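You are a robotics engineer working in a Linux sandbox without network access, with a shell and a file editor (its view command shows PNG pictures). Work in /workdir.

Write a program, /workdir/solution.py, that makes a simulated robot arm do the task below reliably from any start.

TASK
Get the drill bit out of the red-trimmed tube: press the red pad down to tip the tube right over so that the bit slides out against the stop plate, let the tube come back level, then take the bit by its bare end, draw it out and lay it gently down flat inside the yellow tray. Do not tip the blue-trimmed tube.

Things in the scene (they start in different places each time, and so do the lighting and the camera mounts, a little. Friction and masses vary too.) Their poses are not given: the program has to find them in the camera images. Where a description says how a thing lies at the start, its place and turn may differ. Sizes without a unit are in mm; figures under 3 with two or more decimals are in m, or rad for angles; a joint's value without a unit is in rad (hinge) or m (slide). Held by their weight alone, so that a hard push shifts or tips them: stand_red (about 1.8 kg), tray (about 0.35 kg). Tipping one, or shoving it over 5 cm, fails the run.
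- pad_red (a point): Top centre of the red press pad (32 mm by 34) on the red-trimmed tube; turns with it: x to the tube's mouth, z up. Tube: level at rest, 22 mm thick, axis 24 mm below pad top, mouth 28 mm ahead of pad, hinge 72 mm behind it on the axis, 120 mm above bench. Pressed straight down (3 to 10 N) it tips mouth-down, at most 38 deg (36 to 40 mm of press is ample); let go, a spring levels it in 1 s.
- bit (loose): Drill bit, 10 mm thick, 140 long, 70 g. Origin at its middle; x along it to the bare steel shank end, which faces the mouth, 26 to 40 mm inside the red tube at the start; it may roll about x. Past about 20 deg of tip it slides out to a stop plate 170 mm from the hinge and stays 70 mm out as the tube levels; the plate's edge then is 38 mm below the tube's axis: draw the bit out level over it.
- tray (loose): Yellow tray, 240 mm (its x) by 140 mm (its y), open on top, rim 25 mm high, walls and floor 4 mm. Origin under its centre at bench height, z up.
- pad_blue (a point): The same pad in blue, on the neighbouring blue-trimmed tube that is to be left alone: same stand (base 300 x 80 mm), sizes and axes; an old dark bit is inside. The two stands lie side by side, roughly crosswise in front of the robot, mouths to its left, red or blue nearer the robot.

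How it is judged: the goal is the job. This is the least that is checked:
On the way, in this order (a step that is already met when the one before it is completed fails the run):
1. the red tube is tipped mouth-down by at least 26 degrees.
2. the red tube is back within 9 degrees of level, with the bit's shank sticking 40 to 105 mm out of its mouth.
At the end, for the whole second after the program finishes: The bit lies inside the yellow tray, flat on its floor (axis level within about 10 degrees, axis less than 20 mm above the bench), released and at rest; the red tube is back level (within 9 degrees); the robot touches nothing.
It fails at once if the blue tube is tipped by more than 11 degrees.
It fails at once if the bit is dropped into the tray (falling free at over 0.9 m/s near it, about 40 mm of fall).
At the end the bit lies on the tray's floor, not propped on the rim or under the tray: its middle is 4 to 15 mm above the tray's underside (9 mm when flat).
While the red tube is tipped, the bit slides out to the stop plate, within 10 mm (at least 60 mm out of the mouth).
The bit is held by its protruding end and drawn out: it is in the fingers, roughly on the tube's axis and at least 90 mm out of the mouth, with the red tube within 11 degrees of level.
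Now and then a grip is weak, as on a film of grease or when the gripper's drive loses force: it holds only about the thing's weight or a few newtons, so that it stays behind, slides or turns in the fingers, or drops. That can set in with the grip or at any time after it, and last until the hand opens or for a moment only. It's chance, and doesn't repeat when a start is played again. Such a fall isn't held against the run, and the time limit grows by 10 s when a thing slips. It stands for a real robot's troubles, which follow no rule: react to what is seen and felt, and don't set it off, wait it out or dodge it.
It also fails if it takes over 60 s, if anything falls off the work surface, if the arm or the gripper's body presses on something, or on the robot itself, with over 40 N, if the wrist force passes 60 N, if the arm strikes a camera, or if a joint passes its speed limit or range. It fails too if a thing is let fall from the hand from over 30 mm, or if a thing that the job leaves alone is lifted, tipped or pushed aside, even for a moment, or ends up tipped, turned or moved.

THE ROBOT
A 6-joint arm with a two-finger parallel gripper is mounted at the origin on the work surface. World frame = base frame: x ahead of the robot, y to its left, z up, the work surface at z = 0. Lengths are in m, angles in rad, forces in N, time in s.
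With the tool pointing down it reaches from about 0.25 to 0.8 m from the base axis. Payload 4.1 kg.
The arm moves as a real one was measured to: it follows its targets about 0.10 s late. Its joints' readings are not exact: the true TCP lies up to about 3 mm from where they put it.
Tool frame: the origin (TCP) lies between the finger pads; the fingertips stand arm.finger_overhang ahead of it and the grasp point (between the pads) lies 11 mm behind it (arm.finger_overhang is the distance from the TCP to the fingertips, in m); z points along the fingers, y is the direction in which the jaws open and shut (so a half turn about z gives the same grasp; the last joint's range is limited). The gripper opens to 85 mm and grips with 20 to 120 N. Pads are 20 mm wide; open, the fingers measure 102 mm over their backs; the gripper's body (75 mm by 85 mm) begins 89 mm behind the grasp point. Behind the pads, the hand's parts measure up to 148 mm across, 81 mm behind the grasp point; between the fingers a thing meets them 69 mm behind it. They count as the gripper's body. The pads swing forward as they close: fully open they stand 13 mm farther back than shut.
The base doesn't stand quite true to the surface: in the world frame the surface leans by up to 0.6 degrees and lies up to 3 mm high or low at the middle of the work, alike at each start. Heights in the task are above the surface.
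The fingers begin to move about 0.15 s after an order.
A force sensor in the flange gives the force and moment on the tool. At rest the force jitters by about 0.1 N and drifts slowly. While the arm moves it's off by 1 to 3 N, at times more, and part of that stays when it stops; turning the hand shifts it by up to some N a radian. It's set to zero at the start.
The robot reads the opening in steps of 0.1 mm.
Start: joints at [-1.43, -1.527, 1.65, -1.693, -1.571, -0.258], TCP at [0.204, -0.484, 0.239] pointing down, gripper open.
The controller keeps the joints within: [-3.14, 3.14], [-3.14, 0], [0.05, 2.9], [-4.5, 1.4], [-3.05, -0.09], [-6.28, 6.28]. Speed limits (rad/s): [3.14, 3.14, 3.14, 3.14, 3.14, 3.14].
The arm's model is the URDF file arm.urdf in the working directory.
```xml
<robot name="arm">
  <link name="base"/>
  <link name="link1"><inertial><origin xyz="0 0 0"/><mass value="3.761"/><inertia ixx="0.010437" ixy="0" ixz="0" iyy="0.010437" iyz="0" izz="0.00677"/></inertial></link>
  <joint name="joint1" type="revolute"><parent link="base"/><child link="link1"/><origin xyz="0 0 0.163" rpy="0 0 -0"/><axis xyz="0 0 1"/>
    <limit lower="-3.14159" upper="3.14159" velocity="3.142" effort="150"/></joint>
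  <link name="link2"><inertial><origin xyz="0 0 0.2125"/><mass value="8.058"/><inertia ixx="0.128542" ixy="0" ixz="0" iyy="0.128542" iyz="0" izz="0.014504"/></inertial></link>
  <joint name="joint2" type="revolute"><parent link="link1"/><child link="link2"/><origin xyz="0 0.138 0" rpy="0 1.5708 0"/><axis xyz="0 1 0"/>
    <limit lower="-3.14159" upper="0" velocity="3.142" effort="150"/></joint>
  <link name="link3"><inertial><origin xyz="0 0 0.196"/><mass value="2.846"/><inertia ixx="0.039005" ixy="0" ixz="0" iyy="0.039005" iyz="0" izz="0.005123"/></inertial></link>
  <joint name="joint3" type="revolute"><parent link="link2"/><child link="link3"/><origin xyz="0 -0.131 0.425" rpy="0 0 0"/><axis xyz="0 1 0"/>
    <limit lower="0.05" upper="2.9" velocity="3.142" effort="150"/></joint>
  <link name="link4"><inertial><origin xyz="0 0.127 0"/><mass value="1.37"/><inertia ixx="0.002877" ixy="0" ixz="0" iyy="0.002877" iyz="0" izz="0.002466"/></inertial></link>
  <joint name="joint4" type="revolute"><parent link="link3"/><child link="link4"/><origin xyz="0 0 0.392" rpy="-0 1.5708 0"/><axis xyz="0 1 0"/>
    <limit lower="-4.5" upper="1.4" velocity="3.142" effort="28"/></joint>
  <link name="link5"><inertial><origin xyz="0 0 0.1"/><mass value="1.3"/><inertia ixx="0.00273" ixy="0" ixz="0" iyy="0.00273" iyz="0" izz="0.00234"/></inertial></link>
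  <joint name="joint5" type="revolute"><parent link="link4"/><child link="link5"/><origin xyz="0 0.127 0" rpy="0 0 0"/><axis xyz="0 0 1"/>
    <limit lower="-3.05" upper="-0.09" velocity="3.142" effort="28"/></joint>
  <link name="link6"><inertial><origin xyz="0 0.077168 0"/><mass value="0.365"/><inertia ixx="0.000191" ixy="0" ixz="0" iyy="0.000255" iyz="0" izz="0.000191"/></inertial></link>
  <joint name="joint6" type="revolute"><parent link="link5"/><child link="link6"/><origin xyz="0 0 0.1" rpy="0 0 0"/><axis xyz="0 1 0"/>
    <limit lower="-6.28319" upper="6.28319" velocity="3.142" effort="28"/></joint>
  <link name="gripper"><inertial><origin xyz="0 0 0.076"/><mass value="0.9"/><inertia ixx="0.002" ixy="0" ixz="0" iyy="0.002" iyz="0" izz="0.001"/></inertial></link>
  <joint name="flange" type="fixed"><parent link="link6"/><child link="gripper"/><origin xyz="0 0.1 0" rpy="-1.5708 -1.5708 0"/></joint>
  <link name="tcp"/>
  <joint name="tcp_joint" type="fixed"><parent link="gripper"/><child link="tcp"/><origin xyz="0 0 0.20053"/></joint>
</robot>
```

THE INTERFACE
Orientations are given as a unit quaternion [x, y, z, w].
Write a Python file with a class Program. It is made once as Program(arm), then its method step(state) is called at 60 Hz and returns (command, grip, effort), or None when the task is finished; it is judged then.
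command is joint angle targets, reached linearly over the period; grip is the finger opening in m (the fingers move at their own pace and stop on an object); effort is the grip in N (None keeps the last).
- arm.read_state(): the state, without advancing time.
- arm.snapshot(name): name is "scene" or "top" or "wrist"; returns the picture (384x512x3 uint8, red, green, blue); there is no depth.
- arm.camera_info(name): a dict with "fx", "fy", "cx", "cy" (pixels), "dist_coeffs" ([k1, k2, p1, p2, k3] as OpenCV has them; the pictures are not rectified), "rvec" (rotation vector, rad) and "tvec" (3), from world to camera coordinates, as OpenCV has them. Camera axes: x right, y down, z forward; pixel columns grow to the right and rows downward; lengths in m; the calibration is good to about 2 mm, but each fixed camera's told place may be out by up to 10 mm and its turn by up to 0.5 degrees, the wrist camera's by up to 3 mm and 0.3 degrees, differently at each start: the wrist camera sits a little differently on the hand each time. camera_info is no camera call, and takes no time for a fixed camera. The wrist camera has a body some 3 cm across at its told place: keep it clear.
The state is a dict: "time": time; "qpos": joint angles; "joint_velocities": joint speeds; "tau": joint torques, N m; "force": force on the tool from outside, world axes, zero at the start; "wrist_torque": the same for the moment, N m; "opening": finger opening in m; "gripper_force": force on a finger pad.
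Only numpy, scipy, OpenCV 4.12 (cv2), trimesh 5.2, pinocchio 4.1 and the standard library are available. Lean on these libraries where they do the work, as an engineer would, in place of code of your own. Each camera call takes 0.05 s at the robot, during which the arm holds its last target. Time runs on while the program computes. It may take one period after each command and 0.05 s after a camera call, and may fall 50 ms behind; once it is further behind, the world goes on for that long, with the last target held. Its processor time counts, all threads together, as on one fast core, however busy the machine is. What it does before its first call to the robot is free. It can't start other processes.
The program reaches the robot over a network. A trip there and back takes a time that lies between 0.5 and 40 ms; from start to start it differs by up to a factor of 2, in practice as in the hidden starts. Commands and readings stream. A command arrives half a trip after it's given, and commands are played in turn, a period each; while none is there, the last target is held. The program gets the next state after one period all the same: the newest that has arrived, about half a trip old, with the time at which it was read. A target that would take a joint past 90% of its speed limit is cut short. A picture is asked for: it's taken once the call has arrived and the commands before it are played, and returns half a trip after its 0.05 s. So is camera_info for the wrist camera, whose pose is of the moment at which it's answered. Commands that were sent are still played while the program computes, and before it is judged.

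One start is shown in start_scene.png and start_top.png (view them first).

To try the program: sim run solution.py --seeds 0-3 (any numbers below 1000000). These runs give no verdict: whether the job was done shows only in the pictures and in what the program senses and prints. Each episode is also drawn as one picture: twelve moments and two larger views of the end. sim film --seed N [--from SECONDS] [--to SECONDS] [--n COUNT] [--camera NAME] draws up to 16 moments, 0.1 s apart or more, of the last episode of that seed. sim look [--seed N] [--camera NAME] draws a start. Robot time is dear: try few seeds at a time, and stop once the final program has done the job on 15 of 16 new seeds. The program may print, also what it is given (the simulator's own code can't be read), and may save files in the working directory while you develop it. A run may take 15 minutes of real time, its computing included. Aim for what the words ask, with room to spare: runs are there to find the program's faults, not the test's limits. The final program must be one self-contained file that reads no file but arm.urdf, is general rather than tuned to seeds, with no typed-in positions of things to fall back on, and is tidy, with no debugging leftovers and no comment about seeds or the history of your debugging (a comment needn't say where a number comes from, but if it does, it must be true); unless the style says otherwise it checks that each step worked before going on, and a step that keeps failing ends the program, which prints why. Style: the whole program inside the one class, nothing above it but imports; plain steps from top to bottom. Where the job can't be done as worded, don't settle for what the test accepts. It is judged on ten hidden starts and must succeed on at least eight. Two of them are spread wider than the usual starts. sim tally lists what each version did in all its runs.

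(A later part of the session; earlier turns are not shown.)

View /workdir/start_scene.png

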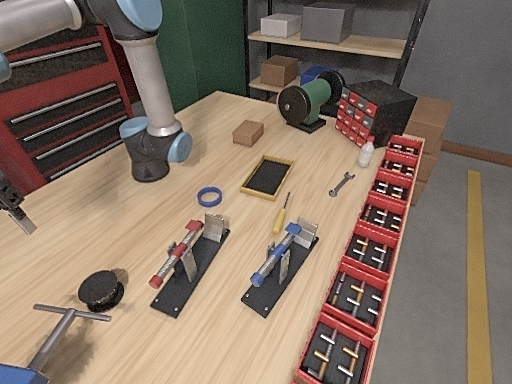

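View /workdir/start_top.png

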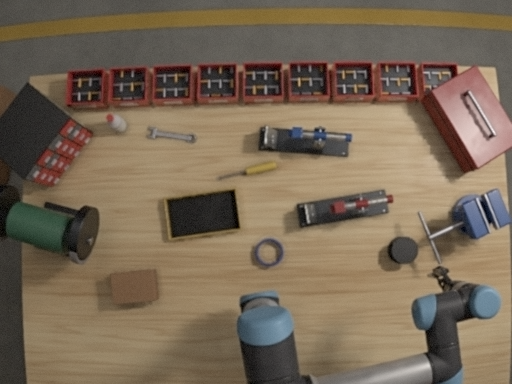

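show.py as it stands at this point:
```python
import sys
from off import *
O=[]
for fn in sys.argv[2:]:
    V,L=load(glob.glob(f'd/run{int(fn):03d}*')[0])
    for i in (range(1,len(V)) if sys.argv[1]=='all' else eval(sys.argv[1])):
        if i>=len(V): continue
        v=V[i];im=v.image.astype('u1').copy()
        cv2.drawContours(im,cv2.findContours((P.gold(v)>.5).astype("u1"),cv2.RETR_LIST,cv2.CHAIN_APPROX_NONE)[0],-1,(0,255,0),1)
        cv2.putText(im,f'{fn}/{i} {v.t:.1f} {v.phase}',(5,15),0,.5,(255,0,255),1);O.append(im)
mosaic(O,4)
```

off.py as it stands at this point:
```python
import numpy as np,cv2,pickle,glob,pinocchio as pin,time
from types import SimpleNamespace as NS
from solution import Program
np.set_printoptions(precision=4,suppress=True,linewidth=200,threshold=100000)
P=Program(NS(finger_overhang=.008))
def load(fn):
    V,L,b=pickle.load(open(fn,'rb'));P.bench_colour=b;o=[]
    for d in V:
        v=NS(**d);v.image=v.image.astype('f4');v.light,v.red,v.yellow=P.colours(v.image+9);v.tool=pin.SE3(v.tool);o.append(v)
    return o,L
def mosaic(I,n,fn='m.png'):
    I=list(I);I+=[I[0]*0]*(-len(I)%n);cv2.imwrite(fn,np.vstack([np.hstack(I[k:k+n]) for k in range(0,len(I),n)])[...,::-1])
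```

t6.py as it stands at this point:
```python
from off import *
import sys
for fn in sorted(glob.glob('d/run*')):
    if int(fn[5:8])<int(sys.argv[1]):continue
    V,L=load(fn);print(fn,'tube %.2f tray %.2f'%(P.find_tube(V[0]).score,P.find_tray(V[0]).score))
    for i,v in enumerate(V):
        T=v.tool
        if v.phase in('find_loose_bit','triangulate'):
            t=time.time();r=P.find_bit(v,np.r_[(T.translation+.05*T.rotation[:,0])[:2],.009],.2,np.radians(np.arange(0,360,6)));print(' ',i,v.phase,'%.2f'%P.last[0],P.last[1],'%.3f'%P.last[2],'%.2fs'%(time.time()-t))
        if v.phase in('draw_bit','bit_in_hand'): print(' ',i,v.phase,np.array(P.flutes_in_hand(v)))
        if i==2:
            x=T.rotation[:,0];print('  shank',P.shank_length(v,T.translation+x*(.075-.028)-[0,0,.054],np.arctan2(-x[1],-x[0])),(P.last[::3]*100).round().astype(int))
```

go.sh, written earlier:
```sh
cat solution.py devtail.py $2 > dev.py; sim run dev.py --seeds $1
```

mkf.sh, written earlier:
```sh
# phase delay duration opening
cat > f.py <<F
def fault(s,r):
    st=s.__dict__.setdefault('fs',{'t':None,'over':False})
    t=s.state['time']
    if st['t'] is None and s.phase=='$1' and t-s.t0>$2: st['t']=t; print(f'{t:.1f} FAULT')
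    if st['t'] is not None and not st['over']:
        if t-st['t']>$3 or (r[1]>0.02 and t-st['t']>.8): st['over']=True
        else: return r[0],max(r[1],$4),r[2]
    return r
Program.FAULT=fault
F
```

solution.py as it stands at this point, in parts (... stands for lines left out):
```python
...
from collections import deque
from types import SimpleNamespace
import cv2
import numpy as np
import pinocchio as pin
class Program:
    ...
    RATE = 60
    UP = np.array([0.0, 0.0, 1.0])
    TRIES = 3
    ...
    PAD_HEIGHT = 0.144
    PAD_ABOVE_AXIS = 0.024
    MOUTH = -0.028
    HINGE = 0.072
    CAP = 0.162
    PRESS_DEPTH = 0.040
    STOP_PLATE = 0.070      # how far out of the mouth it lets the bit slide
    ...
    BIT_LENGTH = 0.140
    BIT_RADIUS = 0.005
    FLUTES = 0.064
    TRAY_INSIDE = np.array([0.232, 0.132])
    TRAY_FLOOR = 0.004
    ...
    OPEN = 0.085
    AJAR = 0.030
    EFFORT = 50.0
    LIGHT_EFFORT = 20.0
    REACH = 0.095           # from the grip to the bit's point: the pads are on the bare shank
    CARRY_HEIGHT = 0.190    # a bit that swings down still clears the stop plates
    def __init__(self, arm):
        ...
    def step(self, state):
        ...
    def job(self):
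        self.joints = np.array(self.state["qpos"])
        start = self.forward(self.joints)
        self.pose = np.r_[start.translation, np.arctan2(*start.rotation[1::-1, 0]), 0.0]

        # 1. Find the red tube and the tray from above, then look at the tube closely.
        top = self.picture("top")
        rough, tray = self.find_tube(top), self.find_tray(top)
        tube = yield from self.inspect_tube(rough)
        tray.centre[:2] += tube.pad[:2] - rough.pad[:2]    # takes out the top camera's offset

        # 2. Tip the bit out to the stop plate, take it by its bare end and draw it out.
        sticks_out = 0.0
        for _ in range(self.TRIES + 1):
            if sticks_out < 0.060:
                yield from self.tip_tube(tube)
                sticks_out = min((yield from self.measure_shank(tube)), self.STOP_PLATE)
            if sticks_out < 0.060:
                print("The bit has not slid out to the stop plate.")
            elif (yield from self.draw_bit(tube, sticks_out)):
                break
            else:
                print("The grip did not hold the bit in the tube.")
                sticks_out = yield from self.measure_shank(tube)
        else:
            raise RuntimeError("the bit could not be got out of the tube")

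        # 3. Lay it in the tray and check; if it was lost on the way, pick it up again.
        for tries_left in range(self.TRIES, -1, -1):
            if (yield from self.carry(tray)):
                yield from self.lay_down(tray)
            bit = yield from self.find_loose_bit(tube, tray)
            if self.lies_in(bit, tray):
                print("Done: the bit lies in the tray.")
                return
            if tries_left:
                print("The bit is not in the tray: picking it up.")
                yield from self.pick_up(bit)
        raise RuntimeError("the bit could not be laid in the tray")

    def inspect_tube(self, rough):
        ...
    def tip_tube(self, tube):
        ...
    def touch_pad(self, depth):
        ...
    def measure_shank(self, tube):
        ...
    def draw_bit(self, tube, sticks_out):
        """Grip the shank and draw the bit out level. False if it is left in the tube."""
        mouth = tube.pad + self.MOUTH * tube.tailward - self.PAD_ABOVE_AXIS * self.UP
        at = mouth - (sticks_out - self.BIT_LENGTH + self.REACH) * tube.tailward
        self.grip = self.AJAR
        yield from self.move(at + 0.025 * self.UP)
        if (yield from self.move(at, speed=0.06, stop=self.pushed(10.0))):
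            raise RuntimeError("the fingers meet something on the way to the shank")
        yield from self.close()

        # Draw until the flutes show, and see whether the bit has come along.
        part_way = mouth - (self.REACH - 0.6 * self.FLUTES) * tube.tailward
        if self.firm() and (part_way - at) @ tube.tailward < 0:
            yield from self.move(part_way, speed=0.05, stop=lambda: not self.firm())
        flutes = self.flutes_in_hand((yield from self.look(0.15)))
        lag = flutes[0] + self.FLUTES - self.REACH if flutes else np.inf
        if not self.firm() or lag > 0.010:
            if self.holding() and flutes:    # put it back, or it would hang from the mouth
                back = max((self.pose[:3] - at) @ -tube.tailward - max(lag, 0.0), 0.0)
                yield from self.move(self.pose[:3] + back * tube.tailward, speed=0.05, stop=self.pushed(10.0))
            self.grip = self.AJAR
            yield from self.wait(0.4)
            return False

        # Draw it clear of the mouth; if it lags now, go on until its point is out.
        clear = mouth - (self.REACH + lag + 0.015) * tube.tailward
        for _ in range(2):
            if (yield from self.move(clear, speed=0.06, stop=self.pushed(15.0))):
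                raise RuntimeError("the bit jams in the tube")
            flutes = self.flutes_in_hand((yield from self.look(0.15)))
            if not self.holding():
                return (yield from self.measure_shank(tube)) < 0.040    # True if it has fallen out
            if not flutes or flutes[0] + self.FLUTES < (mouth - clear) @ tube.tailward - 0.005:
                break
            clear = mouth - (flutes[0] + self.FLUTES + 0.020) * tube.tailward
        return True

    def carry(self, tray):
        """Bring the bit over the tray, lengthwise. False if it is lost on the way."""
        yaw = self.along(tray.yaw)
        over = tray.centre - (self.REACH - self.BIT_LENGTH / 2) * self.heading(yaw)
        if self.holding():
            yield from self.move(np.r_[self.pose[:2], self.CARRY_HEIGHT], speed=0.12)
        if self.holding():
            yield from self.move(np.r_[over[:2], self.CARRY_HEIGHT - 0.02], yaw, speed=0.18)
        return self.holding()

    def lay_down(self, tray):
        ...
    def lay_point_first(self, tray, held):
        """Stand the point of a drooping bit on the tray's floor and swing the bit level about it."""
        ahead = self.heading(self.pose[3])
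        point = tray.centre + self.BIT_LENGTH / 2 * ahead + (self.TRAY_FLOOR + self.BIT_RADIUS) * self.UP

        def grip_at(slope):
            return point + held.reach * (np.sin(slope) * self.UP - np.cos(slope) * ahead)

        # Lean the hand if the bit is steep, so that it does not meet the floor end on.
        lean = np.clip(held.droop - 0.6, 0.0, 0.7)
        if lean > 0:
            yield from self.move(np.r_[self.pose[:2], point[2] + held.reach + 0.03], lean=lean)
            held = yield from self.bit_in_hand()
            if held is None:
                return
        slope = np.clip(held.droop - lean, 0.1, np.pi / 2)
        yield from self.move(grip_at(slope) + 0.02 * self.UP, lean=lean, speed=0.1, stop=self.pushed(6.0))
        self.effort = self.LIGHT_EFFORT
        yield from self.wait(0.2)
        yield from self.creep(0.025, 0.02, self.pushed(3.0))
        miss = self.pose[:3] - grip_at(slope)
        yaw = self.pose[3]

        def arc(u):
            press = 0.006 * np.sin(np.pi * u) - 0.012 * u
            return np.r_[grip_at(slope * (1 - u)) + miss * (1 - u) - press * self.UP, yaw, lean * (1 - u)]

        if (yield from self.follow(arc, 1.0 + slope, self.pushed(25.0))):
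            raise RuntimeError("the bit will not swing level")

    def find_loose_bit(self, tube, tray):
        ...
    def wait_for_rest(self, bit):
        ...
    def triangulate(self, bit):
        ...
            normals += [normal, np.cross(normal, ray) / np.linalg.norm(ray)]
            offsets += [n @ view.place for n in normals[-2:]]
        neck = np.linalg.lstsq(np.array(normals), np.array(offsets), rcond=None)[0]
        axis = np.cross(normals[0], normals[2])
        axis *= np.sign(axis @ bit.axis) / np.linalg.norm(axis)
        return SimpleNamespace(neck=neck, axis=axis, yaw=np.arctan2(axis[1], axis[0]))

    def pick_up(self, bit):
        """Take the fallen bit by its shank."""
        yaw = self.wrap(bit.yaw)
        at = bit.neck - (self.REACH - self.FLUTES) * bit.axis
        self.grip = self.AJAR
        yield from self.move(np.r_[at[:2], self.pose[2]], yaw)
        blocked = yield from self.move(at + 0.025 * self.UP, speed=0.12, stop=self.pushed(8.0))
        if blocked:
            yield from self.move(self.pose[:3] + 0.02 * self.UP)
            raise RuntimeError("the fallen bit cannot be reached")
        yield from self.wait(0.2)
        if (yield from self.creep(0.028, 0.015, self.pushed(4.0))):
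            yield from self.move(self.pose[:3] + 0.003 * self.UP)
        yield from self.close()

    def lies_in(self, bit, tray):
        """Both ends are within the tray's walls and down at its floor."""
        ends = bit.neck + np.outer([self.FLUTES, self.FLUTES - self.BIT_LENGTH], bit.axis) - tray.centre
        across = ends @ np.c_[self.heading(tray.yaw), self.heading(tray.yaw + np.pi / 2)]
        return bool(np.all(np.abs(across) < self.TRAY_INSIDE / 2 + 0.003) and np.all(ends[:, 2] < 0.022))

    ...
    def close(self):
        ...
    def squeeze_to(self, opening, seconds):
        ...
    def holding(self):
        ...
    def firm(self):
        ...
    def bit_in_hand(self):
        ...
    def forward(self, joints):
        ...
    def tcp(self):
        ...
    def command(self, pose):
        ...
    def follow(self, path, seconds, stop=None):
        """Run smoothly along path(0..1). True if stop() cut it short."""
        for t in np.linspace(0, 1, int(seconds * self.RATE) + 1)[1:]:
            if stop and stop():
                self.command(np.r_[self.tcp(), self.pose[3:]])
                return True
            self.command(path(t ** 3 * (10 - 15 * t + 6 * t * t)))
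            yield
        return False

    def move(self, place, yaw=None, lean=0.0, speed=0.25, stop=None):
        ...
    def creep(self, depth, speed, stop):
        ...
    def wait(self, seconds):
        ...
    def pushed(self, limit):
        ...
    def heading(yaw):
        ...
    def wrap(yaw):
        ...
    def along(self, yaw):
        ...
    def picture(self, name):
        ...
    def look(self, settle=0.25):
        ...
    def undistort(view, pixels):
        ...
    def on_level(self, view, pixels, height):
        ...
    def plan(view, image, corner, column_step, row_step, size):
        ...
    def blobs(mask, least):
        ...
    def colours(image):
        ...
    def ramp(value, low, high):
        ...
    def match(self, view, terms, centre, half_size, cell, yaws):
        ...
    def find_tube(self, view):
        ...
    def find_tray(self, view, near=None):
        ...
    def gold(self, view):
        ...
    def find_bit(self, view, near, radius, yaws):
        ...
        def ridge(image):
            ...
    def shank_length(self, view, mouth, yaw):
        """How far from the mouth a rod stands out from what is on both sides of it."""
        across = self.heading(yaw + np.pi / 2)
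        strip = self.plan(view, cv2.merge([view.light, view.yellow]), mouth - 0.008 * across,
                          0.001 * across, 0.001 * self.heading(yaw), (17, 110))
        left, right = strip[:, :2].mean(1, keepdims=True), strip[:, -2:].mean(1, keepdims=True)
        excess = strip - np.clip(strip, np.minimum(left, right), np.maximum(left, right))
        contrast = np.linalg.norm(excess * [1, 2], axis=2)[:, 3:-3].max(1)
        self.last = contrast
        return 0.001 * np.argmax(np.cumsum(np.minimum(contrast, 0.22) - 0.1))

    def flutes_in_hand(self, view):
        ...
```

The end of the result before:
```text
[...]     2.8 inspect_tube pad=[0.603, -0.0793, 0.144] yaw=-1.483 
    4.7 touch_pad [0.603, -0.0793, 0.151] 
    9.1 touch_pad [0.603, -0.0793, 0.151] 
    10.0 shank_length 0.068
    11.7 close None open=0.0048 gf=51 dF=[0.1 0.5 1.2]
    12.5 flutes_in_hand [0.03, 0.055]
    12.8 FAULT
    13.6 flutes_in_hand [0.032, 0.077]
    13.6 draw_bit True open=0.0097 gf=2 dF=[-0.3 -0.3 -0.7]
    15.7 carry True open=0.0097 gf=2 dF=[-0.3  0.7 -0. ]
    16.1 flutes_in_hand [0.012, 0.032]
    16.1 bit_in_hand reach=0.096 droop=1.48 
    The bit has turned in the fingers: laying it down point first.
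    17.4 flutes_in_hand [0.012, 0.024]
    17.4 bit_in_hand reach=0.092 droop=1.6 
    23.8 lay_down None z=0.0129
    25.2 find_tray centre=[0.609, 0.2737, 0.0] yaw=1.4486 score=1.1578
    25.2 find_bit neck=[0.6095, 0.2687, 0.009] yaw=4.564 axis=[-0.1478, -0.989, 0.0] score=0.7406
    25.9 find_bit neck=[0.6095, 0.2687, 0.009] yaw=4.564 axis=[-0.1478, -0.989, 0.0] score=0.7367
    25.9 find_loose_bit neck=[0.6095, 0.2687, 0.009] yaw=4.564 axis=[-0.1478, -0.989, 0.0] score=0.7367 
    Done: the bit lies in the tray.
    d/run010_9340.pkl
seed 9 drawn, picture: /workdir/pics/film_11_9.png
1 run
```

```bash
cd /workdir; sim film --seed 9 --from 16 --to 24 --n 16; python show.py '[4,5,6,7]' 8 10; python -c "
from off import *
V,L=load(glob.glob('d/run010*')[0]);print(L[(L[:,0]>17)&(L[:,0]<24)][::10])"
```

View /workdir/m.png

```text
picture: /workdir/pics/part_1_9.png
[[17.0167  0.6147  0.3026  0.1361 -0.7598 -0.4116 -0.726   0.0097  3.1538  0.    ]
 [17.1833  0.6147  0.3027  0.1347 -0.6612 -0.2154 -0.6552  0.0097  3.2099  0.    ]
 [17.35    0.6148  0.3027  0.1345 -1.1269 -1.1587 -0.6737  0.0097  3.2158  0.    ]
 [17.5917  0.6149  0.3024  0.1348 -0.56   -0.564   0.1949  0.0097  3.2156  0.    ]
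 [17.7583  0.6139  0.2956  0.1286 -0.4235 -0.1065  1.3661  0.0097  3.2187  0.    ]
 [17.925   0.6106  0.2753  0.1102 -0.9187 -1.2637 -1.0951  0.0097  3.2132  0.    ]
 [18.0917  0.6089  0.2655  0.1014 -0.8379 -0.8639 -0.681   0.0097  3.2132  0.    ]
 [18.2583  0.6089  0.2651  0.101  -0.6973 -0.5737 -0.1777  0.0097  3.2145  0.    ]
 [18.425   0.6089  0.2651  0.099  -0.8962 -1.1335 -0.2646  0.0097  3.2144  0.    ]
 [18.5917  0.6089  0.2651  0.0956 -0.4357 -0.1485  0.1462  0.0097  3.2149  0.    ]
 [18.7583  0.6089  0.2651  0.0923 -0.7051 -0.4485 -0.2165  0.0097  3.2148  0.    ]
 [18.925   0.6089  0.2651  0.089  -0.8727 -0.1751  1.2905  0.0097  3.1689  0.    ]
 [19.0917  0.6089  0.2651  0.0857 -0.5638 -0.8897  0.7246  0.0097  2.5997  0.    ]
 [19.2583  0.6089  0.2651  0.0824 -0.148  -0.5466  0.1019  0.0097  2.2971  0.    ]
 [19.425   0.6089  0.2651  0.079  -0.4803 -0.3792  0.2633  0.0097  2.1113  0.    ]
 [19.5917  0.6089  0.2651  0.0762 -0.7082 -0.6612  0.2216  0.0097  1.9949  0.    ]
 [19.7583  0.6089  0.2652  0.076  -0.6711 -0.7576  0.723   0.0097  1.99    0.    ]
 [19.925   0.6091  0.266   0.0752 -0.7534 -0.9361  0.1471  0.0097  1.9244  0.    ]
 [20.0917  0.6095  0.269   0.0725 -1.0031 -0.9129 -0.1266  0.0097  1.7879  0.    ]
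 [20.2583  0.6103  0.2743  0.0672 -0.5399 -1.1633 -0.249   0.0097  1.6072  0.    ]
 [20.425   0.6114  0.2811  0.0594 -0.3068 -0.3983  0.3672  0.0097  1.4537  0.    ]
 [20.5917  0.6125  0.2879  0.0501 -0.7237 -0.1007 -0.1128  0.0097  1.3599  0.    ]
 [20.7583  0.6134  0.2935  0.0409 -0.8752 -1.8163  0.4557  0.0097  1.3338  0.    ]
 [20.925   0.6139  0.297   0.033  -0.9389 -1.2115 -0.5117  0.0097  1.3696  0.    ]
 [21.0917  0.6142  0.2987  0.027  -1.0446 -1.1106 -0.8358  0.0097  1.4621  0.    ]
 [21.2583  0.6143  0.2992  0.0232 -0.9278 -1.5116 -0.6284  0.0097  1.5865  0.    ]
 [21.425   0.6143  0.2993  0.0214 -1.2557 -1.5326 -0.4208  0.0097  1.6384  0.    ]
 [21.5917  0.6144  0.2994  0.021  -0.7799 -1.0425 -0.7244  0.0097  1.6345  0.    ]
 [21.7583  0.6144  0.2994  0.0209 -0.8786 -0.7871 -0.7211  0.0097  1.6347  0.    ]
 [21.925   0.6144  0.2995  0.0199 -0.8503 -0.3925 -0.7572  0.0097  1.623   0.    ]
 [22.0917  0.6144  0.2995  0.0183 -0.9229 -0.9042 -0.6919  0.0097  1.577   0.    ]
 [22.2583  0.6145  0.2995  0.0168 -1.1366 -0.7947  1.6622  0.0097  1.9984  0.    ]
 [22.425   0.6145  0.2995  0.0152 -1.1037 -1.0001  1.5902  0.0097  2.1266  0.    ]
 [22.5917  0.6145  0.2995  0.0136 -0.535  -1.2616  1.9902  0.0097  2.1796  0.    ]
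 [22.7583  0.6146  0.2995  0.0121 -5.0303 -3.3107 13.0951  0.0097  7.6654  0.    ]
 [22.925   0.6144  0.2995  0.0126 -1.3952 -1.3665 -0.9003  0.0097  2.0461  0.0099]
 [23.0917  0.6144  0.2995  0.0129 -1.4832 -1.6043 -0.7319  0.0099  1.0649  0.0112]
 [23.2583  0.6144  0.2995  0.0129 -1.0959 -1.2971 -0.0682  0.0111  0.      0.0124]
 [23.425   0.6144  0.2995  0.0129 -0.9744 -1.2368 -0.3492  0.0123  0.      0.0136]
 [23.5917  0.6144  0.2995  0.0129 -1.0328 -0.9992 -0.066   0.0135  0.      0.03  ]
 [23.7583  0.6144  0.2995  0.0129 -0.9506 -1.3416 -0.3049  0.0286  0.      0.03  ]
 [23.925   0.6143  0.2994  0.0136 -0.9632 -1.0138 -1.2339  0.03    0.      0.03  ]]
```

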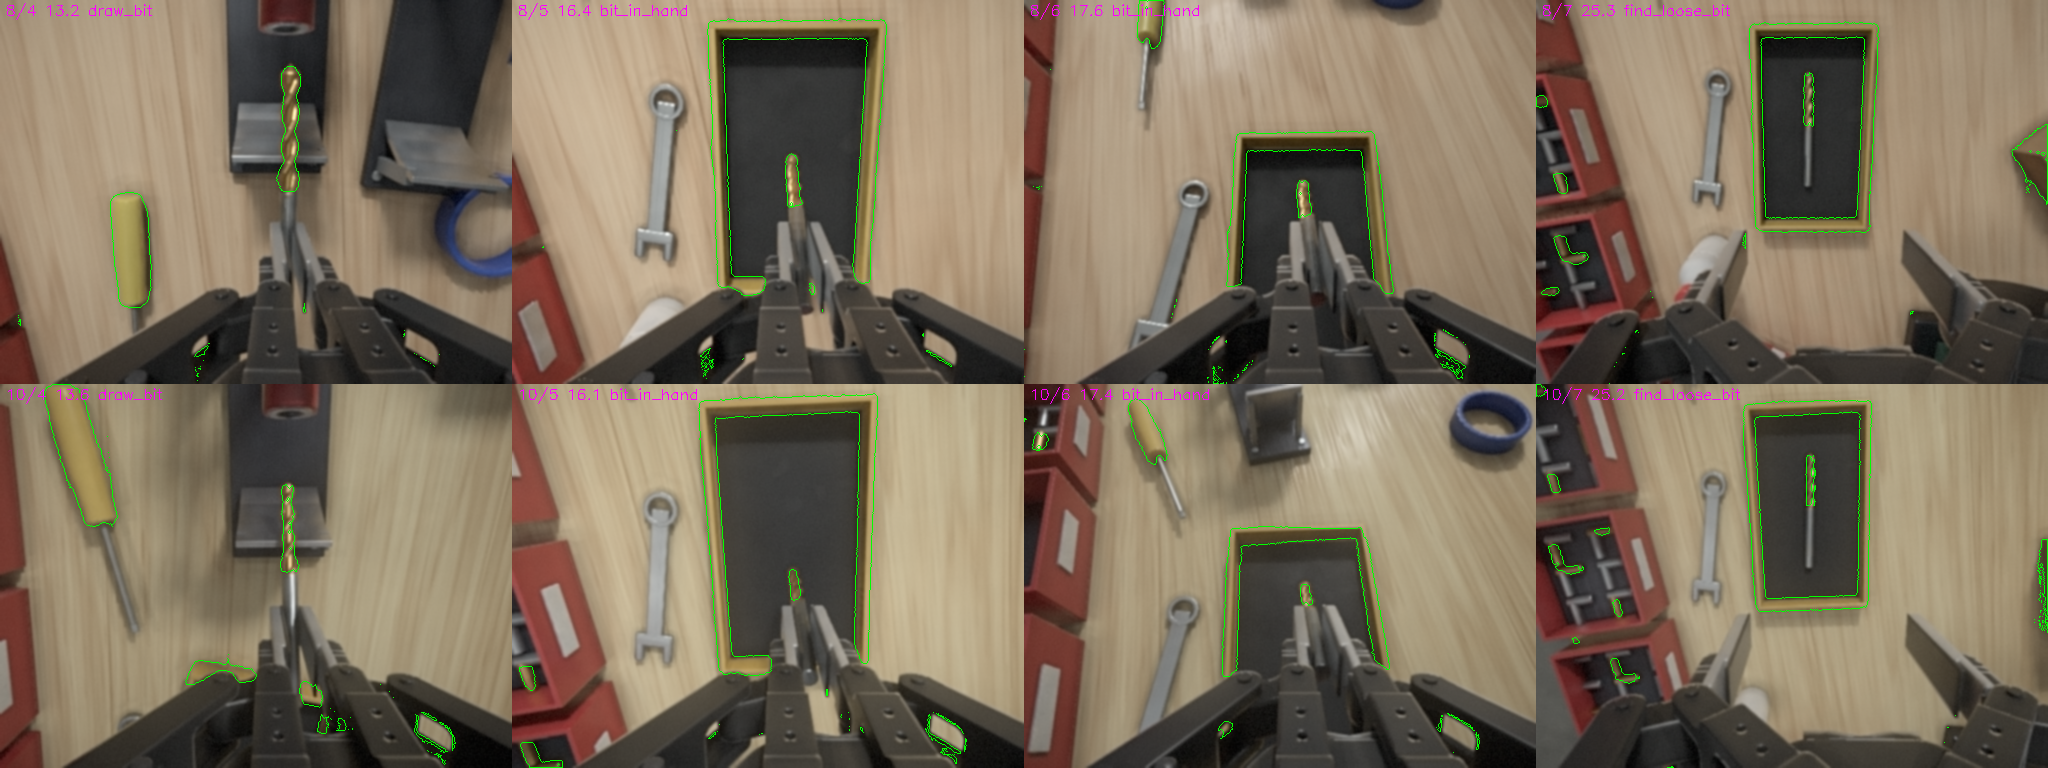

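View /workdir/pics/part_1_9.png

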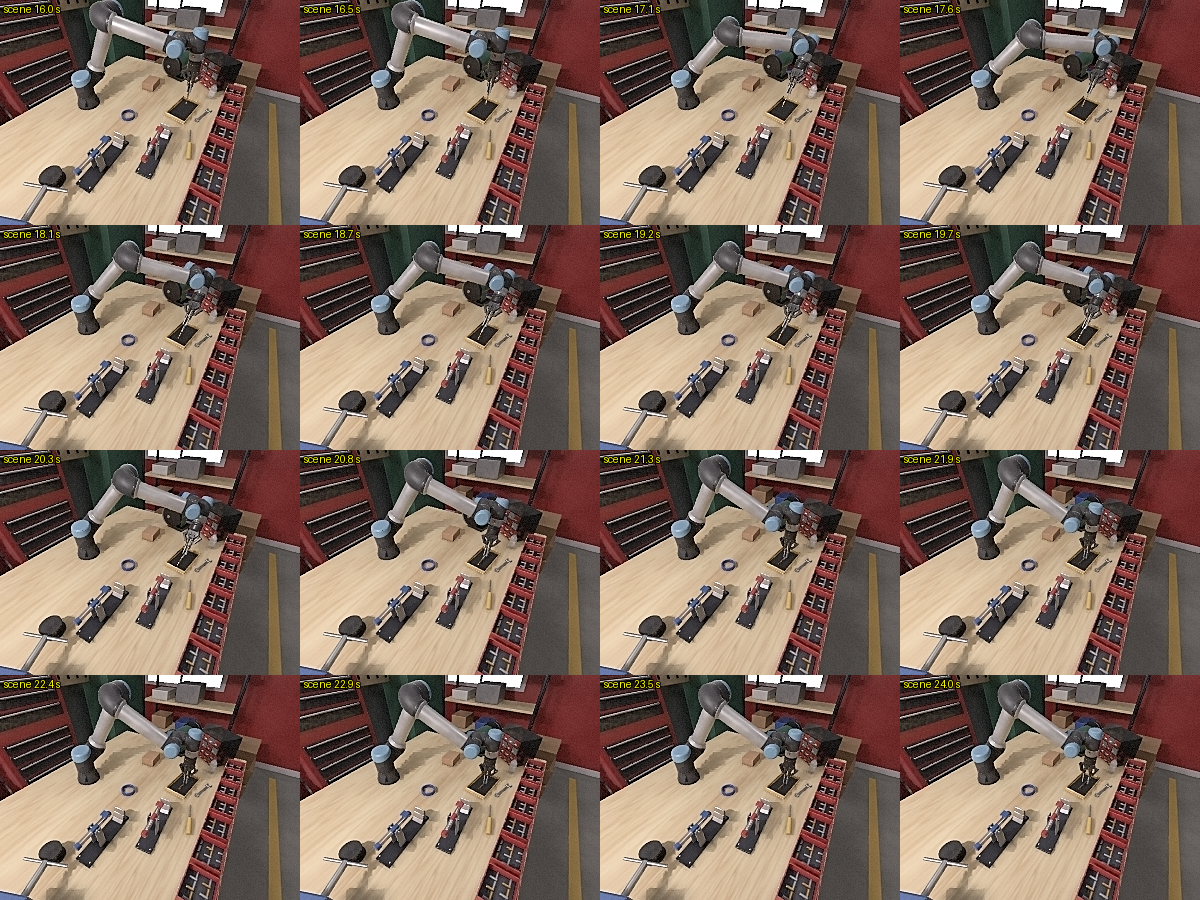

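```bash
cd /workdir; python - <<'E'
s=open('solution.py').read()
def rep(a,b):
    global s
    assert a in s,a
    s=s.replace(a,b)
rep("np.clip(held.droop - 0.6, 0.0, 0.7)","np.clip(held.droop - 0.7, 0.0, 0.5)")
rep('''        if self.holding():
            yield from self.move(np.r_[self.pose[:2], self.CARRY_HEIGHT], speed=0.12)
''','''        if self.holding():
            if (yield from self.move(np.r_[self.pose[:2], self.CARRY_HEIGHT], speed=0.12, stop=self.pushed(20.0))):
                raise RuntimeError("the bit catches on something as it is lifted")
''')
rep('''        for tries_left in range(self.TRIES, -1, -1):''','''        for behind_neck in (0.030, 0.050, 0.012, None):''')
rep("            if tries_left:\n","            if behind_neck:\n")
rep("self.pick_up(bit)","self.pick_up(bit, behind_neck)")
rep("for _ in range(self.TRIES + 1):","for _ in range(self.TRIES):");rep("TRIES = 3","TRIES = 4")
i=s.index("    def pick_up");j=s.index("    def lies_in")
s=s[:i]+'''    def pick_up(self, bit, behind_neck):
        """Take the fallen bit by its shank. The hand stays open if something is in the way."""
        at = bit.neck - behind_neck * bit.axis
        self.grip = 0.022
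        yield from self.move(np.r_[at[:2], self.pose[2]], self.wrap(bit.yaw))
        if (yield from self.move(at + 0.03 * self.UP, speed=0.1, stop=self.pushed(6.0))):
            return
        yield from self.wait(0.2)
        if (yield from self.creep(0.032, 0.015, self.pushed(4.0))):
            yield from self.move(self.pose[:3] + 0.002 * self.UP)
        if self.pose[2] - at[2] < 0.012:
            yield from self.close()

'''+s[j:]
open('solution.py','w').write(s)
E
sh mkf.sh draw_bit 1.5 30 0.0097; sh go.sh 10 f.py; sh mkf.sh draw_bit 2.0 1.5 0.0104; sh go.sh 11 f.py;  sh mkf.sh carry 0.0 1.8 0.0097; sh go.sh 12 f.py;  sh mkf.sh carry 1.9 1 0.0104; sh go.sh 13 f.py
```

```text
seed 10: ran (26.33 s, 0.72 s of it while the program computed)
  peaks (forces smoothed over 0.04 s; joint_speed as a share of its limit): {'wrist_N': 11.94, 'joint_speed': 0.47}
  printed:
    0.0 find_tube pad=[0.537, -0.225, 0.144] yaw=-1.6755 score=0.9624
    0.0 find_tray centre=[0.536, 0.21, 0.0] yaw=1.4137 score=1.0776
    2.2 inspect_tube pad=[0.5473, -0.2316, 0.144] yaw=-1.6583 
    4.0 touch_pad [0.5473, -0.2316, 0.151] 
    8.4 touch_pad [0.5473, -0.2316, 0.151] 
    9.3 shank_length 0.068
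    11.1 close None open=0.0096 gf=4 dF=[0.3 0.4 0.7]
    11.2 flutes_in_hand None
    11.7 FAULT
    11.7 draw_bit False open=0.0300 gf=0 dF=[0.1 0.5 0.9]
    The grip did not hold the bit in the tube.
    12.3 shank_length 0.068
    14.1 close None open=0.0048 gf=51 dF=[-0.2 -0.2  1.3]
    14.9 flutes_in_hand [0.029, 0.056]
    15.9 flutes_in_hand [0.029, 0.092]
    15.9 draw_bit True open=0.0048 gf=51 dF=[ 0.1  0.2 -0.7]
    18.4 carry True open=0.0048 gf=51 dF=[-0.1  0.7  0.4]
    18.8 flutes_in_hand [0.029, 0.094]
    18.8 bit_in_hand reach=0.094 droop=-0.1 
    19.6 flutes_in_hand [0.029, 0.093]
    19.6 bit_in_hand reach=0.094 droop=0.06 
    20.3 flutes_in_hand [0.029, 0.093]
    20.3 bit_in_hand reach=0.094 droop=0.06 
    22.7 lay_down None z=0.0147
    24.2 find_tray centre=[0.5463, 0.2054, 0.0] yaw=1.4137 score=1.2402
    24.2 find_bit neck=[0.5488, 0.1974, 0.009] yaw=4.5466 axis=[-0.165, -0.9863, 0.0] score=0.8656
    24.8 find_bit neck=[0.5488, 0.1974, 0.009] yaw=4.5466 axis=[-0.165, -0.9863, 0.0] score=0.8642
    24.8 find_loose_bit neck=[0.5488, 0.1974, 0.009] yaw=4.5466 axis=[-0.165, -0.9863, 0.0] score=0.8642 
    Done: the bit lies in the tray.
    d/run011_9198.pkl
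seed 10 drawn, picture: /workdir/pics/film_12_10.png
1 run
seed 11: ran (24.16 s, 0.31 s of it while the program computed)
  peaks (forces smoothed over 0.04 s; joint_speed as a share of its limit): {'wrist_N': 12.18, 'joint_speed': 0.56}
  printed:
    0.0 find_tube pad=[0.423, -0.228, 0.144] yaw=-1.7279 score=0.9757
    0.0 find_tray centre=[0.52, 0.222, 0.0] yaw=1.885 score=1.1022
    1.8 inspect_tube pad=[0.4362, -0.2276, 0.144] yaw=-1.7048 
    3.6 touch_pad [0.4362, -0.2276, 0.1521] 
    8.0 touch_pad [0.4362, -0.2276, 0.152] 
    8.9 shank_length 0.069
    10.6 close None open=0.0048 gf=51 dF=[0.5 0.1 1.2]
    11.4 flutes_in_hand [0.031, 0.056]
    11.8 FAULT
    12.6 flutes_in_hand [0.012, 0.041]
    13.4 shank_length 0.109
    13.4 draw_bit 0.0 open=0.0600 gf=0 dF=[-0.4  0.1 -0.3]
    The grip did not hold the bit in the tube.
    13.8 shank_length 0.109
    15.5 close None open=0.0000 gf=0 dF=[-0.1  0.4  0.5]
    15.7 flutes_in_hand None
    16.2 draw_bit False open=0.0298 gf=0 dF=[0.3 0.  1.2]
    The grip did not hold the bit in the tube.
    16.8 shank_length 0.109
    18.5 close None open=0.0000 gf=0 dF=[-0.4 -0.1  0.1]
    18.7 flutes_in_hand None
    19.1 draw_bit False open=0.0298 gf=0 dF=[0.2 0.2 0.2]
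    The grip did not hold the bit in the tube.
    19.8 shank_length 0.109
    21.5 close None open=0.0000 gf=0 dF=[-0.4  0.2  0.3]
    21.6 flutes_in_hand None
    22.1 draw_bit False open=0.0298 gf=0 dF=[-0.5  0.5  0.6]
    The grip did not hold the bit in the tube.
    22.8 shank_length 0.109
    Stopped: the bit could not be got out of the tube
    d/run012_5940.pkl
seed 11 drawn, picture: /workdir/pics/film_13_11.png
1 run
seed 12: ran (26.92 s, 0.69 s of it while the program computed)
  peaks (forces smoothed over 0.04 s; joint_speed as a share of its limit): {'wrist_N': 12.25, 'joint_speed': 0.42}
  printed:
    0.0 find_tube pad=[0.654, -0.201, 0.144] yaw=-1.6755 score=0.9626
    0.0 find_tray centre=[0.58, 0.254, 0.0] yaw=1.6755 score=1.0872
    2.6 inspect_tube pad=[0.6596, -0.2108, 0.144] yaw=-1.6544 
    4.5 touch_pad [0.6596, -0.2108, 0.15] 
    8.9 touch_pad [0.6596, -0.2108, 0.15] 
    9.9 shank_length 0.069
    11.6 close None open=0.0048 gf=51 dF=[-0.4 -0.5  0.9]
    12.4 flutes_in_hand [0.03, 0.056]
    13.4 flutes_in_hand [0.03, 0.094]
    13.4 draw_bit True open=0.0048 gf=51 dF=[ 0.1  0.4 -0.8]
    13.5 FAULT
    16.1 carry True open=0.0053 gf=51 dF=[-0.1 -0.3  0.2]
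    16.5 flutes_in_hand [0.019, 0.045]
    16.5 bit_in_hand reach=0.102 droop=1.28 
    The bit has turned in the fingers: laying it down point first.
    17.5 flutes_in_hand [0.021, 0.044]
    17.5 bit_in_hand reach=0.11 droop=1.34 
    23.4 lay_down None z=0.0161
    24.8 find_tray centre=[0.5816, 0.2442, 0.0] yaw=1.6755 score=1.18
    24.8 find_bit neck=[0.5876, 0.2507, 0.009] yaw=4.852 axis=[0.1392, -0.9903, 0.0] score=0.8322
    25.4 find_bit neck=[0.5876, 0.2507, 0.009] yaw=4.852 axis=[0.1392, -0.9903, 0.0] score=0.841
    25.4 find_loose_bit neck=[0.5876, 0.2507, 0.009] yaw=4.852 axis=[0.1392, -0.9903, 0.0] score=0.841 
    Done: the bit lies in the tray.
    d/run013_4217.pkl
seed 12 drawn, picture: /workdir/pics/film_14_12.png
1 run
seed 13: ran (19.5 s, 0.69 s of it while the program computed)
  peaks (forces smoothed over 0.04 s; joint_speed as a share of its limit): {'wrist_N': 12.98, 'joint_speed': 0.41}
  printed:
    0.0 find_tube pad=[0.675, -0.108, 0.144] yaw=-1.6755 score=0.9517
    0.0 find_tray centre=[0.548, 0.346, 0.0] yaw=1.4137 score=1.0854
    2.9 inspect_tube pad=[0.6623, -0.1155, 0.144] yaw=-1.6349 
    4.8 touch_pad [0.6623, -0.1155, 0.1505] 
    9.2 touch_pad [0.6623, -0.1155, 0.1503] 
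    10.1 shank_length 0.069
    11.8 close None open=0.0048 gf=51 dF=[ 0.8 -0.1  0.7]
    12.6 flutes_in_hand [0.029, 0.055]
    13.7 flutes_in_hand [0.029, 0.093]
    13.7 draw_bit True open=0.0048 gf=50 dF=[ 0.1 -0.1 -0.7]
    15.6 FAULT
    16.4 carry False open=0.0000 gf=0 dF=[0.  0.5 0.5]
    17.4 find_tray centre=[0.5313, 0.3325, 0.0] yaw=1.4312 score=1.1691
    17.4 find_bit neck=[0.4888, 0.321, 0.009] yaw=4.4506 axis=[-0.2588, -0.9659, 0.0] score=0.8644
    18.0 find_bit neck=[0.4888, 0.321, 0.009] yaw=4.4506 axis=[-0.2588, -0.9659, 0.0] score=0.8621
    18.0 find_loose_bit neck=[0.4888, 0.321, 0.009] yaw=4.4506 axis=[-0.2588, -0.9659, 0.0] score=0.8621 
    Done: the bit lies in the tray.
    d/run014_7914.pkl
seed 13 drawn, picture: /workdir/pics/film_15_13.png
1 run
```

```bash
cd /workdir; python show.py '[3,4,5,7]' 12
```

View /workdir/m.png

View /workdir/pics/film_13_11.png

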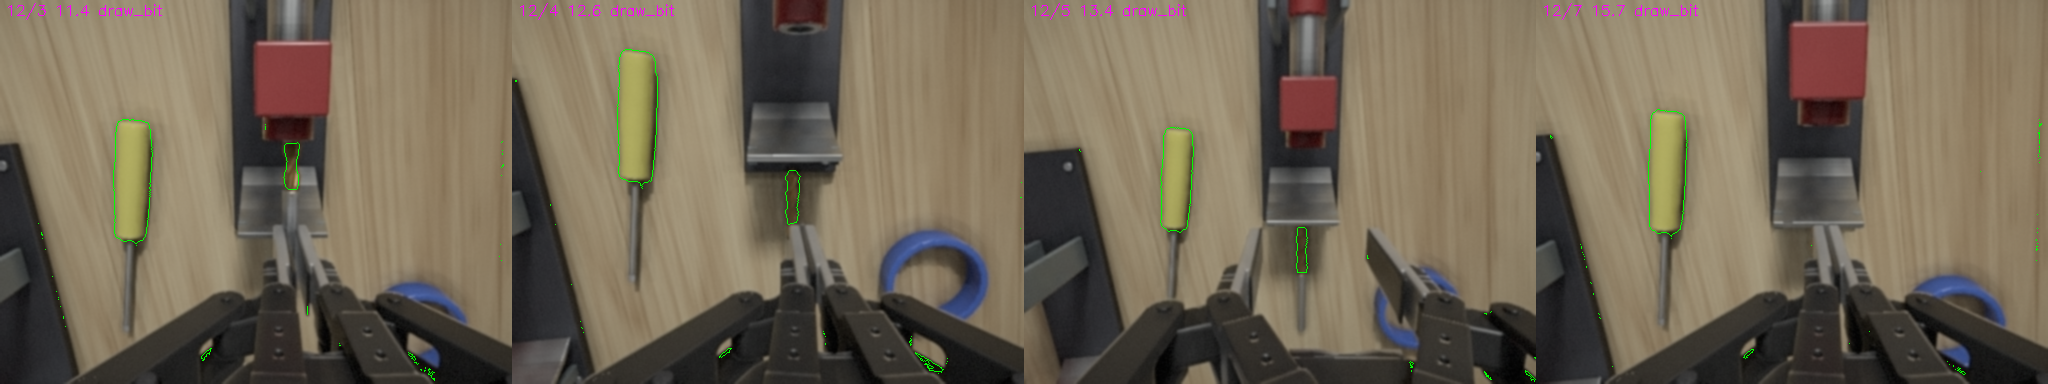

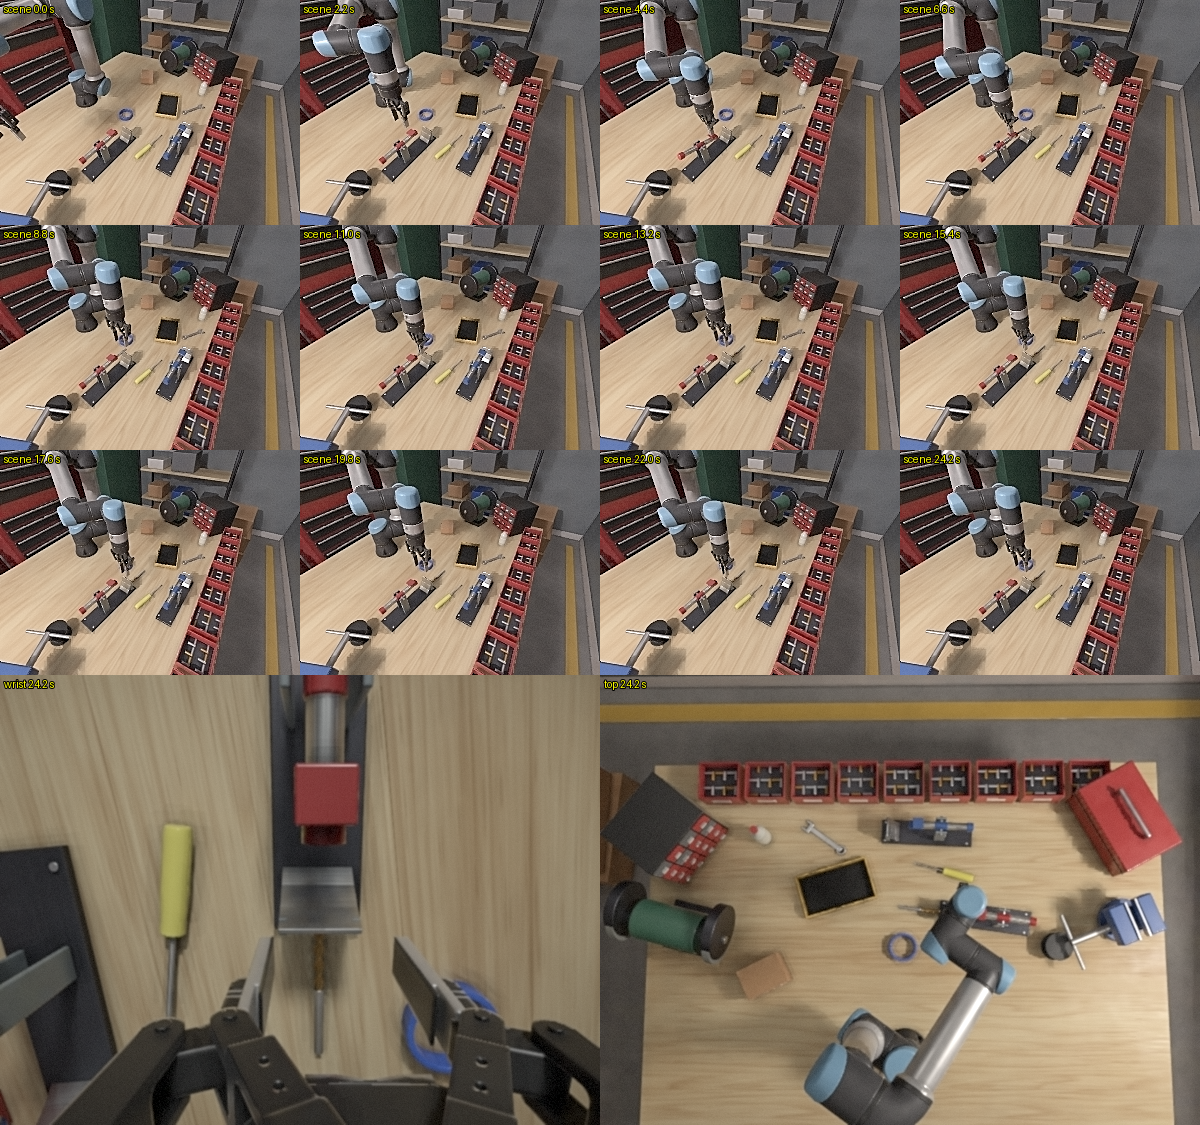

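```bash
cd /workdir; python - <<'E'
s=open('solution.py').read()
def rep(a,b):
    global s
    assert a in s,a
    s=s.replace(a,b)
rep('''        return 0.001 * np.argmax(np.cumsum(np.minimum(contrast, 0.22) - 0.1))''','''        evidence = np.cumsum(np.minimum(contrast, 0.22) - 0.1)
        unbroken = np.logical_and.accumulate(np.maximum.accumulate(evidence) - evidence < 1.2)
        return 0.001 * np.argmax(evidence[unbroken])''')
rep("(17, 110)","(17, 120)")
rep('''            if sticks_out < 0.060:
                print("The bit has not slid out to the stop plate.")
            elif (yield from self.draw_bit(tube, sticks_out)):
                break
            else:
                print("The grip did not hold the bit in the tube.")
                sticks_out = yield from self.measure_shank(tube)
''','''            if sticks_out < 0.060:
                print("The bit has not slid out to the stop plate.")
                continue
            if (yield from self.draw_bit(tube, sticks_out)):
                break
            print("The grip did not hold while drawing the bit.")
            sticks_out = yield from self.measure_shank(tube)
            if sticks_out < 0.015:    # it has fallen out of the tube
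                break
''')
rep('''False if it is left in the tube."""''','''False if it may be left in the tube."""''')
rep('''        self.grip = self.AJAR
        yield from self.move(at + 0.025 * self.UP)
''','''        at[2] -= 0.1 * max(sticks_out - self.STOP_PLATE, 0.0)    # more than half out, it sags
        self.grip = self.AJAR
        yield from self.move(at + 0.025 * self.UP)
''')
rep('''        yield from self.close()

        # Draw until''','''        yield from self.close()
        if not self.holding():    # what was seen at the mouth lies below it: the bit has fallen
            return True

        # Draw until''')
rep("                return (yield from self.measure_shank(tube)) < 0.040    # True if it has fallen out","                return False")
open('solution.py','w').write(s)
E
python t6.py 0 | grep shank | cut -c1-14 | tr '\n' ' '; python - <<'E'
from off import *
V,L=load(glob.glob('d/run012*')[0]);v=V[5];T=v.tool;x=T.rotation[:,0]
print(P.shank_length(v,T.translation+x*(.075-.028)-[0,0,.054],np.arctan2(-x[1],-x[0])),(P.last[::3]*100).round().astype(int))
print(P.find_bit(v,np.r_[T.translation[:2],.009],.2,np.radians(np.arange(0,360,6))),P.last)
E
sh mkf.sh draw_bit 2.0 1.5 0.0104; sh go.sh 11 f.py;  sh mkf.sh carry 0.0 1 0.012; sh go.sh 14 f.py; sh mkf.sh draw_bit 2.45 1 0.012; sh go.sh 15 f.py
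```

```text
  shank 0.069    shank 0.069    shank 0.067    shank 0.068    shank 0.067    shank 0.069    shank 0.068    shank 0.069    shank 0.068    shank 0.068    shank 0.069    shank 0.069    shank 0.069  0.0 [ 4  5  3  2  1  2  1  1  1  3  3  0  2  2  4  2  2  1  2 23 30 33 32 32 28 44 42 41 38 37 38 28 22 22 26 25 24 24 27 25]
None (0.21028047800064087, array([ 0.4562, -0.0517,  0.009 ]), np.float64(4.581489286485115))
seed 11: ran (35.24 s, 1.54 s of it while the program computed)
  peaks (forces smoothed over 0.04 s; joint_speed as a share of its limit): {'wrist_N': 26.03, 'joint_speed': 0.56}
  printed:
    0.0 find_tube pad=[0.423, -0.228, 0.144] yaw=-1.7279 score=0.9757
    0.0 find_tray centre=[0.52, 0.222, 0.0] yaw=1.885 score=1.1022
    1.8 inspect_tube pad=[0.4361, -0.2275, 0.144] yaw=-1.7042 
    3.6 touch_pad [0.4361, -0.2275, 0.1521] 
    8.0 touch_pad [0.4361, -0.2275, 0.152] 
    8.9 shank_length 0.069
    10.6 close None open=0.0048 gf=51 dF=[0.9 0.1 1.2]
    11.4 flutes_in_hand [0.031, 0.056]
    11.7 FAULT
    12.5 flutes_in_hand [0.012, 0.041]
    12.5 draw_bit False open=0.0000 gf=0 dF=[ 0.2  0.2 -0. ]
    The grip did not hold while drawing the bit.
    13.4 shank_length 0.0
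    13.4 carry False open=0.0600 gf=0 dF=[0. 0. 0.]
    14.6 find_bit None
    15.9 find_bit neck=[0.4602, -0.0515, 0.009] yaw=4.5728 axis=[-0.1392, -0.9903, 0.0] score=0.3706
    16.5 find_bit neck=[0.4602, -0.0515, 0.009] yaw=4.5728 axis=[-0.1392, -0.9903, 0.0] score=0.3627
    17.5 find_bit neck=[0.4587, -0.054, 0.009] yaw=4.5815 axis=[-0.1305, -0.9914, 0.0] score=0.5281
    18.5 find_bit neck=[0.4587, -0.0535, 0.009] yaw=4.5728 axis=[-0.1392, -0.9903, 0.0] score=0.4467
    18.5 triangulate neck=[0.4587, -0.0537, 0.0093] axis=[-0.1317, -0.9906, 0.0369] yaw=-1.703 
    18.5 find_loose_bit neck=[0.4587, -0.0537, 0.0093] axis=[-0.1317, -0.9906, 0.0369] yaw=-1.703 
    The bit is not in the tray: picking it up.
    24.2 close None open=0.0052 gf=50 dF=[  4.   -0.8 -12.8]
    27.2 carry True open=0.0052 gf=49 dF=[ 2.  -0.7 -2.8]
    27.7 flutes_in_hand [0.028, 0.092]
    27.7 bit_in_hand reach=0.092 droop=0.0 
    28.5 flutes_in_hand [0.028, 0.092]
    28.5 bit_in_hand reach=0.092 droop=0.0 
    29.1 flutes_in_hand [0.028, 0.092]
    29.1 bit_in_hand reach=0.092 droop=0.0 
    31.6 lay_down None z=0.0139
    33.1 find_tray centre=[0.5311, 0.2245, 0.0] yaw=1.8675 score=1.1758
    33.1 find_bit neck=[0.5341, 0.2175, 0.009] yaw=5.044 axis=[0.3256, -0.9455, 0.0] score=0.8579
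    33.8 find_bit neck=[0.5341, 0.2175, 0.009] yaw=5.044 axis=[0.3256, -0.9455, 0.0] score=0.8591
    33.8 find_loose_bit neck=[0.5341, 0.2175, 0.009] yaw=5.044 axis=[0.3256, -0.9455, 0.0] score=0.8591 
    Done: the bit lies in the tray.
    d/run015_5940.pkl
seed 11 drawn, picture: /workdir/pics/film_16_11.png
1 run
seed 14: ran (20.81 s, 1.14 s of it while the program computed)
  peaks (forces smoothed over 0.04 s; joint_speed as a share of its limit): {'wrist_N': 13.43, 'joint_speed': 0.4}
  printed:
    0.0 find_tube pad=[0.549, -0.066, 0.144] yaw=-1.4661 score=0.9622
    0.0 find_tray centre=[0.484, 0.33, 0.0] yaw=1.5708 score=1.1416
    2.6 inspect_tube pad=[0.5499, -0.0754, 0.144] yaw=-1.4558 
    4.5 touch_pad [0.5499, -0.0754, 0.1515] 
    8.8 touch_pad [0.5499, -0.0754, 0.1515] 
    9.8 shank_length 0.069
    11.5 close None open=0.0048 gf=51 dF=[-0.5  0.4  0.7]
    12.3 flutes_in_hand [0.03, 0.055]
    13.4 flutes_in_hand [0.03, 0.093]
    13.4 draw_bit True open=0.0048 gf=51 dF=[ 0.1  0.4 -1.2]
    13.5 FAULT
    15.6 carry False open=0.0000 gf=0 dF=[ 0.3 -0.2  1. ]
    16.6 find_tray centre=[0.4869, 0.3246, 0.0] yaw=1.5708 score=1.2237
    16.6 find_bit None
    17.9 find_bit None
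    19.2 find_bit None
    Stopped: the bit is nowhere to be seen
    d/run016_2078.pkl
seed 14 drawn, picture: /workdir/pics/film_17_14.png
1 run
seed 15: ran (18.9 s, 1.13 s of it while the program computed)
  peaks (forces smoothed over 0.04 s; joint_speed as a share of its limit): {'wrist_N': 12.14, 'joint_speed': 0.51}
  printed:
    0.0 find_tube pad=[0.465, -0.138, 0.144] yaw=-1.7279 score=0.9444
    0.0 find_tray centre=[0.464, 0.346, 0.0] yaw=1.4661 score=1.0753
    2.2 inspect_tube pad=[0.4689, -0.141, 0.144] yaw=-1.6978 
    4.0 touch_pad [0.4689, -0.141, 0.1521] 
    8.4 touch_pad [0.4689, -0.141, 0.152] 
    9.3 shank_length 0.069
    11.0 close None open=0.0048 gf=51 dF=[-0.6  0.1  0.7]
    11.8 flutes_in_hand [0.031, 0.056]
    12.6 FAULT
    12.9 flutes_in_hand [0.033, 0.079]
    12.9 draw_bit True open=0.0120 gf=0 dF=[ 0.  -0.  -0.7]
    13.6 carry False open=0.0000 gf=0 dF=[-0.5 -0.   0.7]
    14.5 find_bit None
    15.8 find_bit None
    17.2 find_tray centre=[0.4719, 0.343, 0.0] yaw=1.4835 score=1.2568
    17.2 find_bit None
    Stopped: the bit is nowhere to be seen
    d/run017_2616.pkl
seed 15 drawn, picture: /workdir/pics/film_18_15.png
1 run
```

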